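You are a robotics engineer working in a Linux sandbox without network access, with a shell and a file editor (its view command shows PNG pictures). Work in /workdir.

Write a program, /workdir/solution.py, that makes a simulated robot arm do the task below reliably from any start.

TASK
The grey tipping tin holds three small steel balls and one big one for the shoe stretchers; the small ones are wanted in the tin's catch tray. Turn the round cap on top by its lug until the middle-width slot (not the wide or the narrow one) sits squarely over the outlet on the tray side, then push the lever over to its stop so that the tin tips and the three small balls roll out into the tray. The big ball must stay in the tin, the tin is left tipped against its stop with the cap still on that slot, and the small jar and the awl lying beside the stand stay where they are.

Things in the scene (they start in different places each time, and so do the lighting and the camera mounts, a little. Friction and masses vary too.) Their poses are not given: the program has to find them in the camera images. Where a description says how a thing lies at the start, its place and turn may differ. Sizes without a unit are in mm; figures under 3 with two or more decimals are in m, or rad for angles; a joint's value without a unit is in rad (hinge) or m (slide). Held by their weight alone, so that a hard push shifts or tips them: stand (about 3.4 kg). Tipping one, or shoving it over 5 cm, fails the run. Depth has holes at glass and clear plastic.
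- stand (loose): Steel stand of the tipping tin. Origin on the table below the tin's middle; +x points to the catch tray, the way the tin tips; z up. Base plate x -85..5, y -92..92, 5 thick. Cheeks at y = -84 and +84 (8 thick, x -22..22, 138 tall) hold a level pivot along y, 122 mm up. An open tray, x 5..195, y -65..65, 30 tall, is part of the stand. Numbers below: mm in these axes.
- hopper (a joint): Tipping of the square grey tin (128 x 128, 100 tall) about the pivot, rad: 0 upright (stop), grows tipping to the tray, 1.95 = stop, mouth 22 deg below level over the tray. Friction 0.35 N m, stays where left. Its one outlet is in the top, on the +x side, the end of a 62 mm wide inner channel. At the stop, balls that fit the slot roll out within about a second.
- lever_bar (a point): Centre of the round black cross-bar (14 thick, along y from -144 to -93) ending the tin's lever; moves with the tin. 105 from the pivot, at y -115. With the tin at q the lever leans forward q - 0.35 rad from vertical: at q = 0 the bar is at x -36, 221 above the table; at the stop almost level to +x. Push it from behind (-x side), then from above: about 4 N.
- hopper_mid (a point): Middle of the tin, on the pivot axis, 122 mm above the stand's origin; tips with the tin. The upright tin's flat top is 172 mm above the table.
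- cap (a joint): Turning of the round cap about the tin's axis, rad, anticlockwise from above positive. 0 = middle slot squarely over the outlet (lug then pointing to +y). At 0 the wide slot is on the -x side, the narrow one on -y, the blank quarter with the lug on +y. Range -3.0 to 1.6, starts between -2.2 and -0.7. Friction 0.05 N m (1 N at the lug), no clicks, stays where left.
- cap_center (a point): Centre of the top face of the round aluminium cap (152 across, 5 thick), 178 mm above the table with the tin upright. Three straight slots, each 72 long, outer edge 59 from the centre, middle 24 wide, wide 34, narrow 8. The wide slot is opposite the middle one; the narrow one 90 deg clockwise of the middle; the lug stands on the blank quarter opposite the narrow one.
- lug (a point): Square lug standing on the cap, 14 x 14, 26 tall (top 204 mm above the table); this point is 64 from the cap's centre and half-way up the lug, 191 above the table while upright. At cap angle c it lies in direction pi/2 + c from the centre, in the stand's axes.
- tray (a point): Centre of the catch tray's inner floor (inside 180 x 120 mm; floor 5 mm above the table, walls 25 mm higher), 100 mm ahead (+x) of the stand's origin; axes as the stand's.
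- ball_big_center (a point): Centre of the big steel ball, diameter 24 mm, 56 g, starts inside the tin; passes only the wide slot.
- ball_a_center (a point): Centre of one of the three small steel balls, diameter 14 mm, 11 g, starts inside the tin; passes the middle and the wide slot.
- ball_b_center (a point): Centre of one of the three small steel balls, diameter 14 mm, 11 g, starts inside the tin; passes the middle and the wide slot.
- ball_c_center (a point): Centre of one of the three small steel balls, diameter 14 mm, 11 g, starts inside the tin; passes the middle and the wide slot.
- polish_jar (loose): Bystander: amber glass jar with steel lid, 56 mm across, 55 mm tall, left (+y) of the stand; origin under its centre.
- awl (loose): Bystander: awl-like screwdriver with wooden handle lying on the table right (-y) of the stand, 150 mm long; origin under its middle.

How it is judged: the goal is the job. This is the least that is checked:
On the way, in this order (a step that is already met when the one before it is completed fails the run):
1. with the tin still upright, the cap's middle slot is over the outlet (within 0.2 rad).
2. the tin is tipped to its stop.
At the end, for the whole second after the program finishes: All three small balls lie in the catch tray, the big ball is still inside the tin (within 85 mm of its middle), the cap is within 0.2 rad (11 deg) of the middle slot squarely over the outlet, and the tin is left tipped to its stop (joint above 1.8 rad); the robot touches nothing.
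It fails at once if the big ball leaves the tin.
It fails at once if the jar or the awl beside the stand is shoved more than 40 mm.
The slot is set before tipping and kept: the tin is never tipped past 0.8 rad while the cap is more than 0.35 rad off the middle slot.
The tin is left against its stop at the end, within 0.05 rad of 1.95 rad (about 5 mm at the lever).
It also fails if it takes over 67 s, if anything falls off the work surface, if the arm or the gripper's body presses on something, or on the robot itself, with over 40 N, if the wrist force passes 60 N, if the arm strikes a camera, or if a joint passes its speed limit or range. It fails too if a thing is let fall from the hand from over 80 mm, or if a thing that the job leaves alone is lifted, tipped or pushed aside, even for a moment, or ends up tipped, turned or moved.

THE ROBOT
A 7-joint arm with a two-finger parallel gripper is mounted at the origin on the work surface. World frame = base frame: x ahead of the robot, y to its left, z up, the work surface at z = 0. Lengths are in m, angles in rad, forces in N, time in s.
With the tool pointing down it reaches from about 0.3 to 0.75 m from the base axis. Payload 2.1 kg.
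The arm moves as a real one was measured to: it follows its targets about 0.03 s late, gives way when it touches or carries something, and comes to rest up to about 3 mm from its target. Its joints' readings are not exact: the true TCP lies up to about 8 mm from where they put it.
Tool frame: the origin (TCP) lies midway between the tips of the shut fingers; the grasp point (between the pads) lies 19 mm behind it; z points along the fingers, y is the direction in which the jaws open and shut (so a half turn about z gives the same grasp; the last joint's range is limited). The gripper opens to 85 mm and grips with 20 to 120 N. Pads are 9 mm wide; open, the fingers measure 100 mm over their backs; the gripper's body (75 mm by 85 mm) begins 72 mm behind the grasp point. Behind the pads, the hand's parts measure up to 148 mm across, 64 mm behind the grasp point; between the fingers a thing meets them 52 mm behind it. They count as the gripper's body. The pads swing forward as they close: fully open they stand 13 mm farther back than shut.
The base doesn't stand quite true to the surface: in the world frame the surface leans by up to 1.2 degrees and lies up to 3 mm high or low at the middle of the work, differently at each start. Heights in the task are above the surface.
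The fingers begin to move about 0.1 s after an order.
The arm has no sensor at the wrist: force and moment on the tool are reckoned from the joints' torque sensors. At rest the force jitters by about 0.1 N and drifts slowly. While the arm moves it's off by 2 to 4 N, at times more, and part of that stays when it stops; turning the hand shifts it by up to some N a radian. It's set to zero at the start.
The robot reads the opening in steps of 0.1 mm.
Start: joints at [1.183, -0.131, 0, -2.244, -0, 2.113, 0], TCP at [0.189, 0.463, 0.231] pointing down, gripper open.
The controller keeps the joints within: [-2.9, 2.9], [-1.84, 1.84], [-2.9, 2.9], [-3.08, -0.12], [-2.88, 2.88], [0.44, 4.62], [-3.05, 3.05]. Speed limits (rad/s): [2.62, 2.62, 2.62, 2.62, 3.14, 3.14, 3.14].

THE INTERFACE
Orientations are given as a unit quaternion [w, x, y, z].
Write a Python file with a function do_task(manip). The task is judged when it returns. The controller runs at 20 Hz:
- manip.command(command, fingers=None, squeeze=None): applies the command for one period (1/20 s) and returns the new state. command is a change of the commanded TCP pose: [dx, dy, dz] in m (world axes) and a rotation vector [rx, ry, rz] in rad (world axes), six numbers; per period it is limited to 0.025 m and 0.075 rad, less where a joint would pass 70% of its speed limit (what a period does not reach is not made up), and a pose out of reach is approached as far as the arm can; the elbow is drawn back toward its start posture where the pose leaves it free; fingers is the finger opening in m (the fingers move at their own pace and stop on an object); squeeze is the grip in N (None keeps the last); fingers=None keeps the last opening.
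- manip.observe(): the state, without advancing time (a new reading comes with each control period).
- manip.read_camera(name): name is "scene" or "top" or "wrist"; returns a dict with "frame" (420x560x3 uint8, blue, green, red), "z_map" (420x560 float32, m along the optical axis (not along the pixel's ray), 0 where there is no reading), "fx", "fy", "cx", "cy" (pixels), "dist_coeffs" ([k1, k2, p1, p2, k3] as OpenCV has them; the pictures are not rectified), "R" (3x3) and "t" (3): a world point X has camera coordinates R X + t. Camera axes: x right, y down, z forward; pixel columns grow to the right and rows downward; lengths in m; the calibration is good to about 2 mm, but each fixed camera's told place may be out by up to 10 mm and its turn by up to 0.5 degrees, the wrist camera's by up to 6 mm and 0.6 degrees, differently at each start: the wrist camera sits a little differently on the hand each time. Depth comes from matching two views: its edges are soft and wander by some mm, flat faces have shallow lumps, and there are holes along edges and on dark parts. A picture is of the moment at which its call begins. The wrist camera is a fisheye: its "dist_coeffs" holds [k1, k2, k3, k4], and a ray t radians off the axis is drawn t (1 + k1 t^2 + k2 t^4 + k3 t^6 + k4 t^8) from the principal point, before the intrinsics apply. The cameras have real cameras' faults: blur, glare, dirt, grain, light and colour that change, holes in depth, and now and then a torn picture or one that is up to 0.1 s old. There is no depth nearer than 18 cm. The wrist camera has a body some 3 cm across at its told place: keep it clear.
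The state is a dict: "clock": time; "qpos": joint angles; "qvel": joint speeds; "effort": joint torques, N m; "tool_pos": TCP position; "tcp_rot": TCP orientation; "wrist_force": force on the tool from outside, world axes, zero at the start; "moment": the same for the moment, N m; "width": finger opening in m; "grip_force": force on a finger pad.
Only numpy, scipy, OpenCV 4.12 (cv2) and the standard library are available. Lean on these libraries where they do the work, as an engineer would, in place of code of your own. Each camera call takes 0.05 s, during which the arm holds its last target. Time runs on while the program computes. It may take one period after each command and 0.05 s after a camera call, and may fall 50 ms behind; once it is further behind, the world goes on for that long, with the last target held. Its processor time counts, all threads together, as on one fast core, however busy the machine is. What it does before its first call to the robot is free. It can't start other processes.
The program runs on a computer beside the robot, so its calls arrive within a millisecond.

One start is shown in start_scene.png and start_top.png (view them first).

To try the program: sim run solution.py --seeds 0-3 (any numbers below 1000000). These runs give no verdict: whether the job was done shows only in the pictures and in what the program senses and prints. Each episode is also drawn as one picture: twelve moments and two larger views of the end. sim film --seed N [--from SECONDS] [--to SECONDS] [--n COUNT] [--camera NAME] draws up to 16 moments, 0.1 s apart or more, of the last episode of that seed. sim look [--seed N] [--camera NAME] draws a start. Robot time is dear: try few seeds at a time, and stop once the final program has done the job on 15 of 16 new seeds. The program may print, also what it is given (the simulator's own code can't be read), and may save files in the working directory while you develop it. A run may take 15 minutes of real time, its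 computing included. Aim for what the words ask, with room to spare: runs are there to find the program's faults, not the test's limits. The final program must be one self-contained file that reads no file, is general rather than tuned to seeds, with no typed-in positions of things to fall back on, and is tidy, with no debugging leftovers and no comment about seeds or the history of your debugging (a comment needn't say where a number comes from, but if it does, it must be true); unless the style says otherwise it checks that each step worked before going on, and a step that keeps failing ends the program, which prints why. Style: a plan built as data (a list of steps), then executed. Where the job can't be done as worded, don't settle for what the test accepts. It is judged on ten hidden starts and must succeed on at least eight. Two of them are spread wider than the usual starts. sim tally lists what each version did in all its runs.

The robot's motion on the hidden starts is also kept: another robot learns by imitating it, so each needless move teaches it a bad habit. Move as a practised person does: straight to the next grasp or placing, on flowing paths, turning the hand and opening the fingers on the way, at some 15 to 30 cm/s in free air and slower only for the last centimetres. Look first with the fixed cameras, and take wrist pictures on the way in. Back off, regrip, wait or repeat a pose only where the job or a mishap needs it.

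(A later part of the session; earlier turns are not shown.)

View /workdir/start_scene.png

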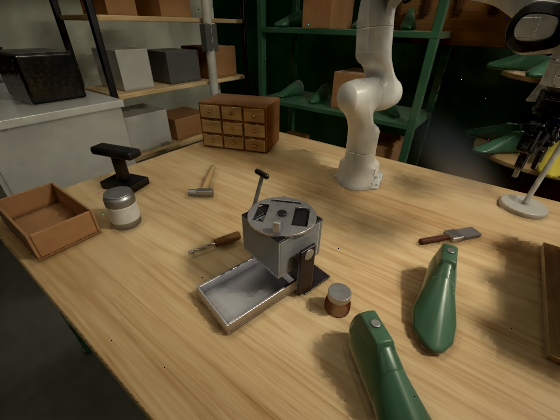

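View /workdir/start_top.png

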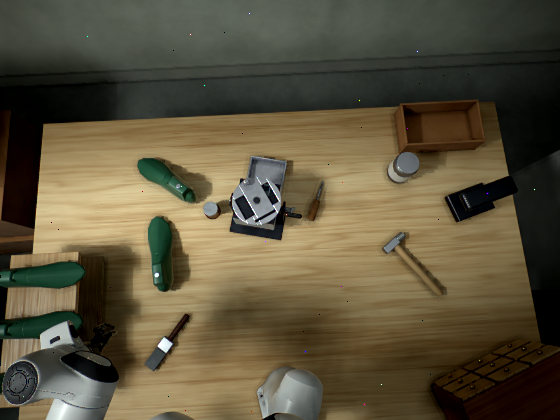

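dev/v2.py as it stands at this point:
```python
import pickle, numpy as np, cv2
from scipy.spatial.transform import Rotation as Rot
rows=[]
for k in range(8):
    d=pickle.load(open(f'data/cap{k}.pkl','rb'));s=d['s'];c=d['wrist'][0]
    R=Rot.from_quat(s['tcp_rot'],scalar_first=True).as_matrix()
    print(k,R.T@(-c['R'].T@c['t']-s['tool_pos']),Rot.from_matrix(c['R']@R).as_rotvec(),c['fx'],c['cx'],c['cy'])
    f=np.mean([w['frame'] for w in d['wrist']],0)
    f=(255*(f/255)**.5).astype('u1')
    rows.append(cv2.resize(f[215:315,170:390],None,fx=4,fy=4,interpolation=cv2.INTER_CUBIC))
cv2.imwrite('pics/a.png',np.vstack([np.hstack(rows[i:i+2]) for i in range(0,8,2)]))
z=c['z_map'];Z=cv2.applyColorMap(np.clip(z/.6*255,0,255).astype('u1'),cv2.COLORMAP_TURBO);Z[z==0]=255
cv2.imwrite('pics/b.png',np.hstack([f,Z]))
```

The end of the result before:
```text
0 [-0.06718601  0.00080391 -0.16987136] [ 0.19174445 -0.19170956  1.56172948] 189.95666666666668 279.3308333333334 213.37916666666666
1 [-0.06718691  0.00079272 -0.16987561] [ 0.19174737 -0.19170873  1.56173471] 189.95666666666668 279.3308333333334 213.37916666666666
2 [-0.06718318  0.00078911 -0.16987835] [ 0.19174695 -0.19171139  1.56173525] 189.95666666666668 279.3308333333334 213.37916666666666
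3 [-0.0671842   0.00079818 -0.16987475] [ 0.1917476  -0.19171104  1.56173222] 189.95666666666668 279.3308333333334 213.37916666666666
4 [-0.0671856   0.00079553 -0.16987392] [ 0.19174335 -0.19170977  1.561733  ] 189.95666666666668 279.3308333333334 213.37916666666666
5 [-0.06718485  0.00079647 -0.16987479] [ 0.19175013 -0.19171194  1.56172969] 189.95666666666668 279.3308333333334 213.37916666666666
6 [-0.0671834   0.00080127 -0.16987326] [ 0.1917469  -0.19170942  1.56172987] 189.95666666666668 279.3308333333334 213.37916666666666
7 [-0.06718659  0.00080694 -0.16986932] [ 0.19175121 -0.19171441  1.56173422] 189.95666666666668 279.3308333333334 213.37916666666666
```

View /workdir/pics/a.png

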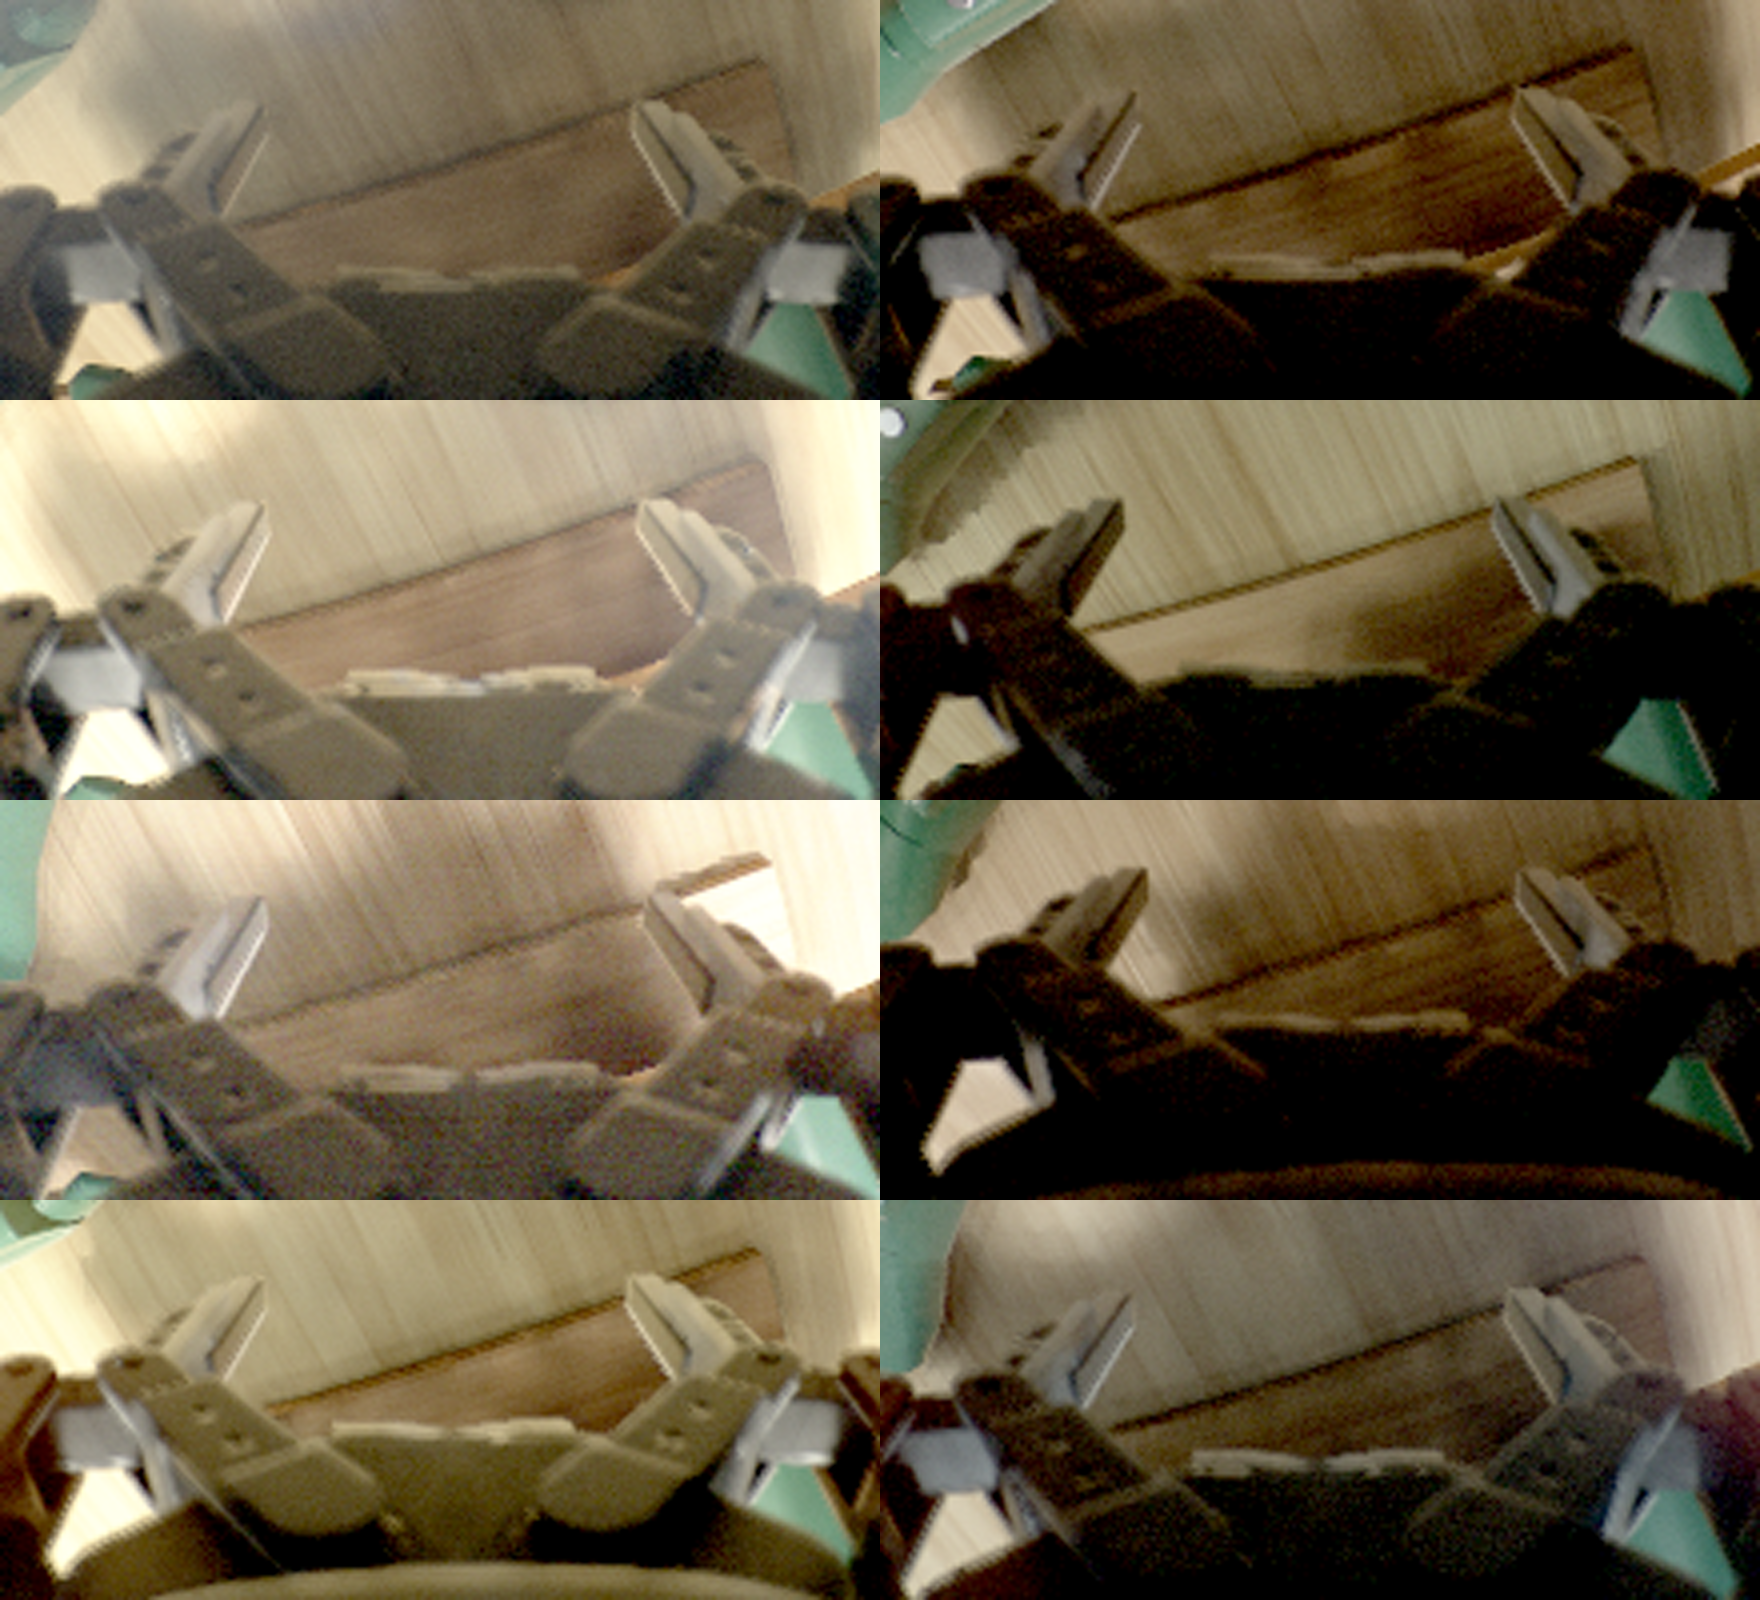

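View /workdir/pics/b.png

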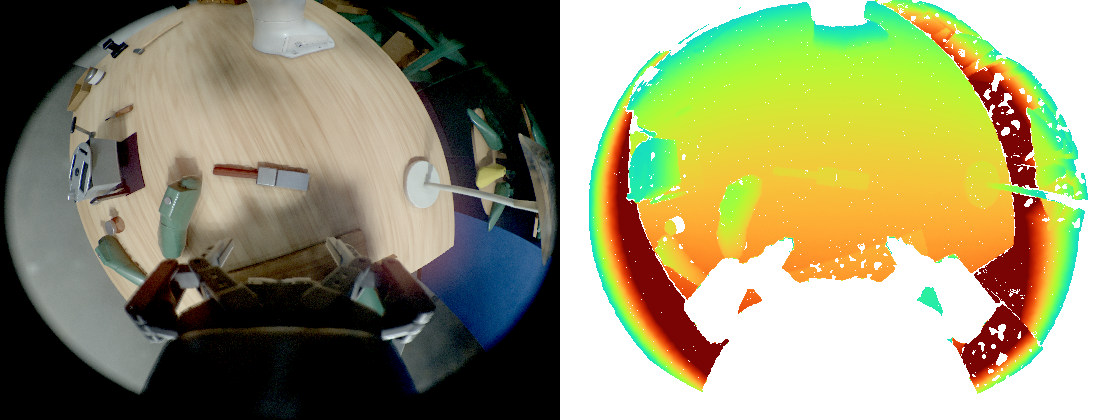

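```bash
cd /workdir; cat > dev/per.py <<'E'
from dataclasses import dataclass, replace

import cv2
import numpy as np
from scipy.optimize import least_squares
from scipy.spatial.transform import Rotation

cv2.setNumThreads(1)

MM = 1e-3
PIVOT_Z = 122 * MM
CAP_Z, CAP_R, HUB_R = 178 * MM, 76 * MM, 12 * MM
LUG_R, LUG_HALF, LUG_TOP = 64 * MM, 7 * MM, 204 * MM
LEVER_R, LEVER_LEAN, BAR_R = 105 * MM, 0.35, 7 * MM
TIP_STOP = 1.95
# Boxes as (x0, x1, y0, y1, z0, z1) in the stand's axes, the tin upright.
STAND_BOXES = MM * np.array([
    (-85, 5, -92, 92, 0, 5), (-22, 22, 80, 88, 0, 138), (-22, 22, -88, -80, 0, 138),
    (5, 195, -65, 65, 0, 5), (5, 195, 60, 65, 0, 30), (5, 195, -65, -60, 0, 30),
    (190, 195, -65, 65, 0, 30), (5, 10, -65, 65, 0, 30)])
TIN_BOXES = MM * np.array([(-64, 64, -64, 64, 72, 172), (-42, -30, -144, -93, 215, 227)])
# Slots as (x0, x1, y0, y1) in the cap's axes: middle, wide, narrow.
SLOTS = MM * np.array([(35, 59, -36, 36), (-59, -25, -36, 36), (-36, 36, -59, -51)])


def wrap(angle):
    return (angle + np.pi) % (2 * np.pi) - np.pi


def turn(axis, angle):
    return Rotation.from_euler(axis, angle).as_matrix()


@dataclass(frozen=True)
class Stand:
    """Where the stand is: its origin, the lean of the table, its yaw and the cap's angle."""
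    origin: np.ndarray
    lean: np.ndarray
    yaw: float = 0.0
    cap: float = 0.0

    @property
    def axes(self):
        return self.lean @ turn("z", self.yaw)

    def to_world(self, points):
        return points @ self.axes.T + self.origin

    def to_local(self, points):
        return (points - self.origin) @ self.axes


class Picture:
    """One camera reading with its geometry."""

    def __init__(self, reading):
        self.grey = cv2.cvtColor(cv2.medianBlur(reading["frame"], 3), cv2.COLOR_BGR2GRAY).astype(np.float32)
        self.frame = reading["frame"]
        self.depth = reading["z_map"]
        self.R, self.t = np.asarray(reading["R"]), np.asarray(reading["t"])
        self.K = np.array([[reading["fx"], 0, reading["cx"]], [0, reading["fy"], reading["cy"]], [0, 0, 1]])
        self.dist = np.asarray(reading["dist_coeffs"], float)
        self.lens = cv2.fisheye if len(self.dist) == 4 else cv2
        self.eye = -self.R.T @ self.t

    def pixels(self, points):
        local = (points @ self.R.T + self.t).reshape(-1, 1, 3)
        uv = self.lens.projectPoints(local, np.zeros(3), np.zeros(3), self.K, self.dist)[0]
        return uv.reshape(points.shape[:-1] + (2,)).astype(np.float32)

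    def cloud(self, step):
        """World points of every step-th pixel, NaN where there is no depth."""
        v, u = np.mgrid[:self.depth.shape[0]:step, :self.depth.shape[1]:step]
        uv = np.stack([u, v], -1).reshape(-1, 1, 2).astype(float)
        rays = self.lens.undistortPoints(uv, self.K, self.dist).reshape(u.shape + (2,))
        z = np.where(self.depth[v, u] > 0, self.depth[v, u], np.nan)[..., None]
        return (np.dstack([rays * z, z]) - self.t) @ self.R


# ---------------------------------------------------------------- the cap
CELL, CELLS = 2 * MM, 56
GRID = np.dstack(np.meshgrid(*2 * [np.arange(-CELLS, CELLS + 1) * CELL]))


def cap_pattern():
    """The cap from above (1 bright metal, 0 slot or hub) and the mask of its flat, dependable part."""
    x, y = GRID[..., 0], GRID[..., 1]
    gaps = [np.maximum.reduce([x0 - x, x - x1, y0 - y, y - y1]) for x0, x1, y0, y1 in SLOTS]
    gap = np.minimum.reduce(gaps + [np.hypot(x, y) - HUB_R])
    pattern = np.clip(0.5 + gap / CELL, 0, 1).astype(np.float32)
    mask = (np.hypot(x, y) < CAP_R - 5 * MM) & (y < LUG_R - 16 * MM)
    return cv2.GaussianBlur(pattern, (0, 0), 0.7), mask


PATTERN, PATTERN_MASK = cap_pattern()


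def cap_plane(stand):
    """World points of the pattern's cells."""
    flat = np.dstack([GRID, np.full(GRID.shape[:2], CAP_Z)])
    return stand.to_world(flat @ turn("z", stand.cap).T)


def cap_view(picture, stand):
    uv = picture.pixels(cap_plane(stand))
    return np.sqrt(cv2.remap(picture.grey, uv, None, cv2.INTER_LINEAR))


def level_with_cap(picture, stand):
    """Slide the stand along the line of sight until the cap lies at its measured depth."""
    points = cap_plane(stand)[PATTERN_MASK & (PATTERN > 0.95)][::4]
    measured = cv2.remap(picture.depth, picture.pixels(points)[None], None, cv2.INTER_NEAREST)[0]
    ratio = (measured / (points @ picture.R[2] + picture.t[2]))[measured > 0]
    if len(ratio) < len(points) / 4:
        return stand
    sight = stand.to_world(np.array([0, 0, CAP_Z])) - picture.eye
    return replace(stand, origin=stand.origin + (np.median(ratio) - 1) * sight)


def moved_cap(stand, shift, angle):
    """The estimate after a shift in the cap's own axes and a turn of the cap."""
    origin = stand.to_world(turn("z", stand.cap) @ np.append(shift, 0))
    return replace(stand, origin=origin, cap=wrap(stand.cap + angle))


def search_cap(picture, stand, angles):
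    """Coarse match of the slot pattern over shifts and the given turns."""
    view = cap_view(picture, stand)
    half = int(52 * MM / CELL)
    core = slice(CELLS - half, CELLS + half + 1)
    best = (-1, np.zeros(2), 0.0)
    for angle in angles:
        spin = cv2.getRotationMatrix2D((CELLS, CELLS), -np.degrees(angle), 1)
        template = cv2.warpAffine(PATTERN, spin, PATTERN.shape)[core, core]
        _, score, _, place = cv2.minMaxLoc(cv2.matchTemplate(view, template, cv2.TM_CCOEFF_NORMED))
        if score > best[0]:
            best = (score, (np.array(place) + half - CELLS) * CELL, angle)
    return moved_cap(stand, *best[1:])


def fit_cap(picture, stand, angles):
    """Cap centre and angle from one picture: the new estimate and the correlation reached."""
    stand = search_cap(picture, level_with_cap(picture, stand), angles)
    stand = level_with_cap(picture, stand)
    try:
        score, warp = cv2.findTransformECC(
            cap_view(picture, stand), PATTERN, np.eye(2, 3, dtype=np.float32), cv2.MOTION_EUCLIDEAN,
            (cv2.TERM_CRITERIA_COUNT | cv2.TERM_CRITERIA_EPS, 15, 1e-4), PATTERN_MASK.astype(np.uint8), 3)
    except cv2.error:
        return stand, 0.0
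    warp = cv2.invertAffineTransform(warp)
    shift = (warp @ [CELLS, CELLS, 1] - CELLS) * CELL
    return moved_cap(stand, shift, np.arctan2(warp[1, 0], warp[0, 0])), score


# ---------------------------------------------------------------- the stand
def box_gaps(points, boxes):
    out = np.maximum(boxes[:, None, 0::2] - points, points - boxes[:, None, 1::2])
    return (np.linalg.norm(np.maximum(out, 0), axis=2) + np.minimum(out.max(2), 0)).min(0)


def model_gaps(points, tip=0.0):
    """Signed distance of points (stand's axes) from the stand and its tin, tipped by tip."""
    pivot = np.array([0, 0, PIVOT_Z])
    in_tin = (points - pivot) @ turn("y", tip) + pivot
    cap = np.maximum(np.hypot(in_tin[:, 0], in_tin[:, 1]) - CAP_R, abs(in_tin[:, 2] - CAP_Z + 3 * MM) - 3 * MM)
    return np.minimum.reduce([box_gaps(points, STAND_BOXES), box_gaps(in_tin, TIN_BOXES), cap])


def points_on_stand(cloud, stand, most):
    """Points clear of the table within the stand's reach, in its axes."""
    points = stand.to_local(cloud[np.isfinite(cloud[..., 2])])
    points = points[(np.hypot(points[:, 0], points[:, 1]) < 0.22) & (points[:, 2] > 0.012) & (points[:, 2] < 0.24)]
    return points[::len(points) // most + 1]


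def fit_yaw(cloud, stand):
    """Turn the model about the cap's centre onto the tray, the tin's corners and the lever."""
    points = points_on_stand(cloud, stand, 10 ** 6)
    points = points[np.hypot(points[:, 0], points[:, 1]) > CAP_R]
    points = points[::len(points) // 1000 + 1]
    angles = np.arange(-np.pi, np.pi, 0.08)
    misfit = [np.minimum(abs(model_gaps(points[::3] @ turn("z", a))), 0.012).mean() for a in angles]
    fit = least_squares(lambda p: model_gaps((points - [p[1], p[2], 0]) @ turn("z", p[0])),
                        [angles[np.argmin(misfit)], 0, 0], loss="arctan", f_scale=5 * MM, x_scale=[10, 1, 1], xtol=1e-4)
    print('   shift',fit.x[1:].round(4),fit.nfev,np.mean(abs(fit.fun)<.005))
    return replace(stand, yaw=wrap(stand.yaw + fit.x[0]), cap=wrap(stand.cap - fit.x[0]))


def fit_table(cloud):
    """The table's height under the base and the rotation that leans the world's axes onto it."""
    points = cloud[::3, ::3].reshape(-1, 3)
    points = points[(abs(points[:, 2]) < 0.04) & (np.hypot(points[:, 0] - 0.5, points[:, 1]) < 0.45)]
    terms = np.column_stack([points[:, :2], np.ones(len(points))])
    a, b, height = least_squares(lambda p: terms @ p - points[:, 2], [0, 0, np.median(points[:, 2])],
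                                 jac=lambda p: terms.copy(), loss="cauchy", f_scale=3 * MM).x
    return Stand(np.array([0, 0, height]), Rotation.from_rotvec([b, -a, 0]).as_matrix())


def find_stand(picture):
    """The stand from a fixed camera: of the flat tops at the cap's height, the one with the slots."""
    cloud = picture.cloud(1)
    table = fit_table(cloud)
    local = table.to_local(cloud)
    tops = (abs(local[..., 2] - CAP_Z) < 0.015) & (np.hypot(local[..., 0], local[..., 1]) < 0.95)
    count, labels, stats, _ = cv2.connectedComponentsWithStats(tops.astype(np.uint8))
    best, best_score = None, 0.0
    for label in range(1, count):
        if stats[label, cv2.CC_STAT_AREA] < 600:
            continue
        middle = np.median(local[labels == label], axis=0) * [1, 1, 0]
        stand, score = fit_cap(picture, replace(table, origin=table.to_world(middle)), np.arange(-np.pi, np.pi, 0.1))
        print('   cand',middle.round(2),score)
        if score > best_score:
            best, best_score = stand, score
    return fit_yaw(cloud, best),best_score
E
cat > dev/t1.py <<'E'
import pickle,time,sys;sys.path.insert(0,'dev')
from per import *
ims=[]
for k in range(8):
    d=pickle.load(open(f'data/cap{k}.pkl','rb'));row=[]
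    for n,i in [('top',0),('top',2),('scene',0)]:
        t=time.process_time();p=Picture(d[n][i]);s,sc=find_stand(p)
        print(k,n,s.origin.round(4),'yaw %.3f cap %.3f sum %.3f sc %.2f t %.2f'%(s.yaw,s.cap,s.yaw+s.cap,sc,time.process_time()-t))
        v=cap_view(p,s);v=cv2.cvtColor(cv2.resize((v*16).astype('u1'),None,fx=2,fy=2),cv2.COLOR_GRAY2BGR)
        v[cv2.Canny(cv2.resize((PATTERN*255).astype('u1'),None,fx=2,fy=2),100,200)>0]=(0,0,255);row.append(v)
    ims.append(np.vstack(row))
cv2.imwrite('pics/a.png',np.hstack(ims))
E
OMP_NUM_THREADS=1 python3 dev/t1.py
```

View /workdir/pics/a.png

```text
   cand [ 0.52 -0.11  0.  ] 0.9540098476802348
   cand [0.45 0.71 0.  ] 0.32299957439574184
   cand [0.33 0.69 0.  ] 0.4610934295155087
   shift [ 0.0007 -0.0004] 8 0.4318181818181818
0 top [ 0.5247 -0.1052  0.004 ] yaw -0.242 cap -0.747 sum -0.989 sc 0.95 t 0.15
   cand [ 0.52 -0.11  0.  ] 0.9528975464313221
   cand [0.35 0.7  0.  ] 0.46808831685484287
   shift [ 0.0016 -0.0009] 13 0.45161290322580644
0 top [ 0.5247 -0.1052  0.0044] yaw -0.225 cap -0.763 sum -0.988 sc 0.95 t 0.12
   cand [ 0.52 -0.09  0.  ] 0.8708556967730889
   shift [-0.0004  0.0002] 7 0.7820197044334976
0 scene [ 0.5116 -0.1016 -0.0107] yaw -0.233 cap -0.765 sum -0.999 sc 0.87 t 0.10
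   cand [ 0.61 -0.08  0.  ] 0.9668448039398846
   cand [0.34 0.69 0.  ] 0.5656644450017944
   cand [ 0.04 -0.59  0.  ] 0.357328480765192
   shift [ 0.0005 -0.0013] 10 0.4107142857142857
1 top [ 0.6136 -0.0794  0.0043] yaw 0.123 cap -1.786 sum -1.663 sc 0.97 t 0.14
   cand [ 0.61 -0.08  0.  ] 0.9680282183982384
   cand [0.33 0.69 0.  ] 0.5571804918460983
   shift [ 0.0002 -0.0017] 10 0.4359805510534846
1 top [ 0.6136 -0.0794  0.0041] yaw 0.098 cap -1.762 sum -1.664 sc 0.97 t 0.12
   cand [ 0.63 -0.06  0.  ] 0.8981137663639474
   shift [-0.0008 -0.0018] 18 0.7669902912621359
1 scene [ 0.6151 -0.0703 -0.0036] yaw 0.112 cap -1.774 sum -1.662 sc 0.90 t 0.13
   cand [0.5  0.05 0.  ] 0.935992190475037
   cand [0.35 0.69 0.  ] 0.5445695386425414
   shift [ 0.002  -0.0007] 13 0.48717948717948717
2 top [0.5004 0.0519 0.0057] yaw -0.288 cap -0.908 sum -1.196 sc 0.94 t 0.12
   cand [0.5  0.05 0.  ] 0.9365553318418796
   cand [0.35 0.69 0.  ] 0.5432075483843133
   cand [ 0.05 -0.59  0.  ] 0.40627032420394726
   shift [0.0002 0.0005] 10 0.4934823091247672
2 top [0.5005 0.052  0.0048] yaw -0.297 cap -0.899 sum -1.196 sc 0.94 t 0.13
   cand [0.5  0.06 0.  ] 0.8799036587169076
   shift [0.0015 0.0008] 9 0.7892057026476579
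2 scene [0.488  0.0487 0.0107] yaw -0.294 cap -0.929 sum -1.223 sc 0.88 t 0.11
   cand [0.46 0.2  0.  ] 0.9618208805472505
   cand [0.33 0.71 0.  ] 0.40165939572153964
   cand [0.19 0.77 0.  ] 0.0
   cand [ 0.04 -0.58  0.  ] 0.3152476828379645
   shift [-0.0001  0.0009] 6 0.44482173174872663
3 top [ 0.4602  0.2009 -0.0042] yaw 0.372 cap -2.011 sum -1.639 sc 0.96 t 0.15
   cand [0.46 0.2  0.  ] 0.9611908420894064
   cand [0.33 0.71 0.  ] 0.3941991843135001
   cand [0.19 0.77 0.  ] 0.0
   cand [ 0.04 -0.57  0.  ] 0.31083114775286
   shift [0.0004 0.0005] 5 0.4214046822742475
3 top [ 0.4601  0.2009 -0.0043] yaw 0.375 cap -2.014 sum -1.639 sc 0.96 t 0.15
   cand [0.48 0.19 0.  ] 0.8781630608215967
   shift [-0.0005 -0.0002] 5 0.669481302774427
3 scene [ 0.4689  0.1847 -0.0066] yaw 0.368 cap -2.003 sum -1.635 sc 0.88 t 0.09
   cand [ 0.61 -0.05  0.  ] 0.9555983903011848
   cand [0.33 0.69 0.  ] 0.4071844097119401
   cand [ 0.05 -0.61  0.  ] 0.35044530113725214
   shift [ 0.002  -0.0017] 12 0.45454545454545453
4 top [ 0.6142 -0.0418  0.004 ] yaw -0.027 cap -2.130 sum -2.156 sc 0.96 t 0.14
   cand [ 0.61 -0.04  0.  ] 0.9560955955706212
   cand [0.33 0.69 0.  ] 0.41597913915472834
   cand [ 0.05 -0.61  0.  ] 0.34999081208502686
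   shift [ 0.0007 -0.0009] 10 0.458259325044405
4 top [ 0.614  -0.0418  0.0042] yaw -0.039 cap -2.118 sum -2.157 sc 0.96 t 0.13
   cand [ 0.63 -0.03  0.  ] 0.9187651293443975
   shift [ 0.0005 -0.0002] 8 0.7906976744186046
4 scene [ 0.6227 -0.0393  0.0017] yaw -0.033 cap -2.142 sum -2.175 sc 0.92 t 0.10
   cand [0.54 0.18 0.  ] 0.9509644559430536
   cand [0.34 0.69 0.  ] 0.0
   cand [ 0.04 -0.59  0.  ] 0.36161780573447494
   shift [ 0.0008 -0.0012] 8 0.4597315436241611
5 top [0.5409 0.1819 0.001 ] yaw -0.096 cap -1.622 sum -1.718 sc 0.95 t 0.13
   cand [0.54 0.18 0.  ] 0.9510462816999806
   cand [0.34 0.69 0.  ] 0.0
   cand [ 0.04 -0.59  0.  ] 0.3592059234117199
   shift [ 0.0006 -0.0014] 7 0.46254071661237783
5 top [0.5409 0.1819 0.0006] yaw -0.103 cap -1.615 sum -1.718 sc 0.95 t 0.13
   cand [0.56 0.19 0.  ] 0.9630511083875097
   shift [0.0003 0.    ] 5 0.7218124341412012
5 scene [0.5424 0.1789 0.004 ] yaw -0.097 cap -1.607 sum -1.704 sc 0.96 t 0.09
   cand [0.52 0.13 0.  ] 0.9591002806228957
   cand [0.33 0.7  0.  ] 0.24186216363809965
   shift [0.0016 0.0004] 7 0.4523809523809524
6 top [ 0.5295  0.1269 -0.0039] yaw -0.258 cap -0.737 sum -0.995 sc 0.96 t 0.11
   cand [0.52 0.13 0.  ] 0.9585391181623163
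   cand [0.34 0.7  0.  ] 0.24704789912344757
   shift [0.0023 0.0001] 8 0.4673721340388007
6 top [ 0.5296  0.1269 -0.0039] yaw -0.253 cap -0.741 sum -0.994 sc 0.96 t 0.11
   cand [0.55 0.14 0.  ] 0.854108629479312
   shift [-0.0009 -0.0002] 4 0.7240566037735849
6 scene [0.534  0.127  0.0095] yaw -0.240 cap -0.742 sum -0.983 sc 0.85 t 0.09
   cand [0.55 0.18 0.  ] 0.9637156773514334
   cand [0.33 0.69 0.  ] 0.6004761409638039
   shift [ 0.0016 -0.0004] 7 0.48211243611584326
7 top [0.5553 0.1847 0.0074] yaw -0.129 cap -0.715 sum -0.844 sc 0.96 t 0.11
   cand [0.55 0.18 0.  ] 0.9632719050046665
   cand [0.33 0.69 0.  ] 0.5934934222067353
   shift [ 0.0026 -0.0005] 14 0.4844290657439446
7 top [0.5553 0.1849 0.0074] yaw -0.131 cap -0.713 sum -0.844 sc 0.96 t 0.13
   cand [0.57 0.2  0.  ] 0.9101086895882867
   shift [-0.0011 -0.0012] 5 0.7006960556844548
7 scene [0.5547 0.1918 0.0067] yaw -0.143 cap -0.713 sum -0.856 sc 0.91 t 0.09
```

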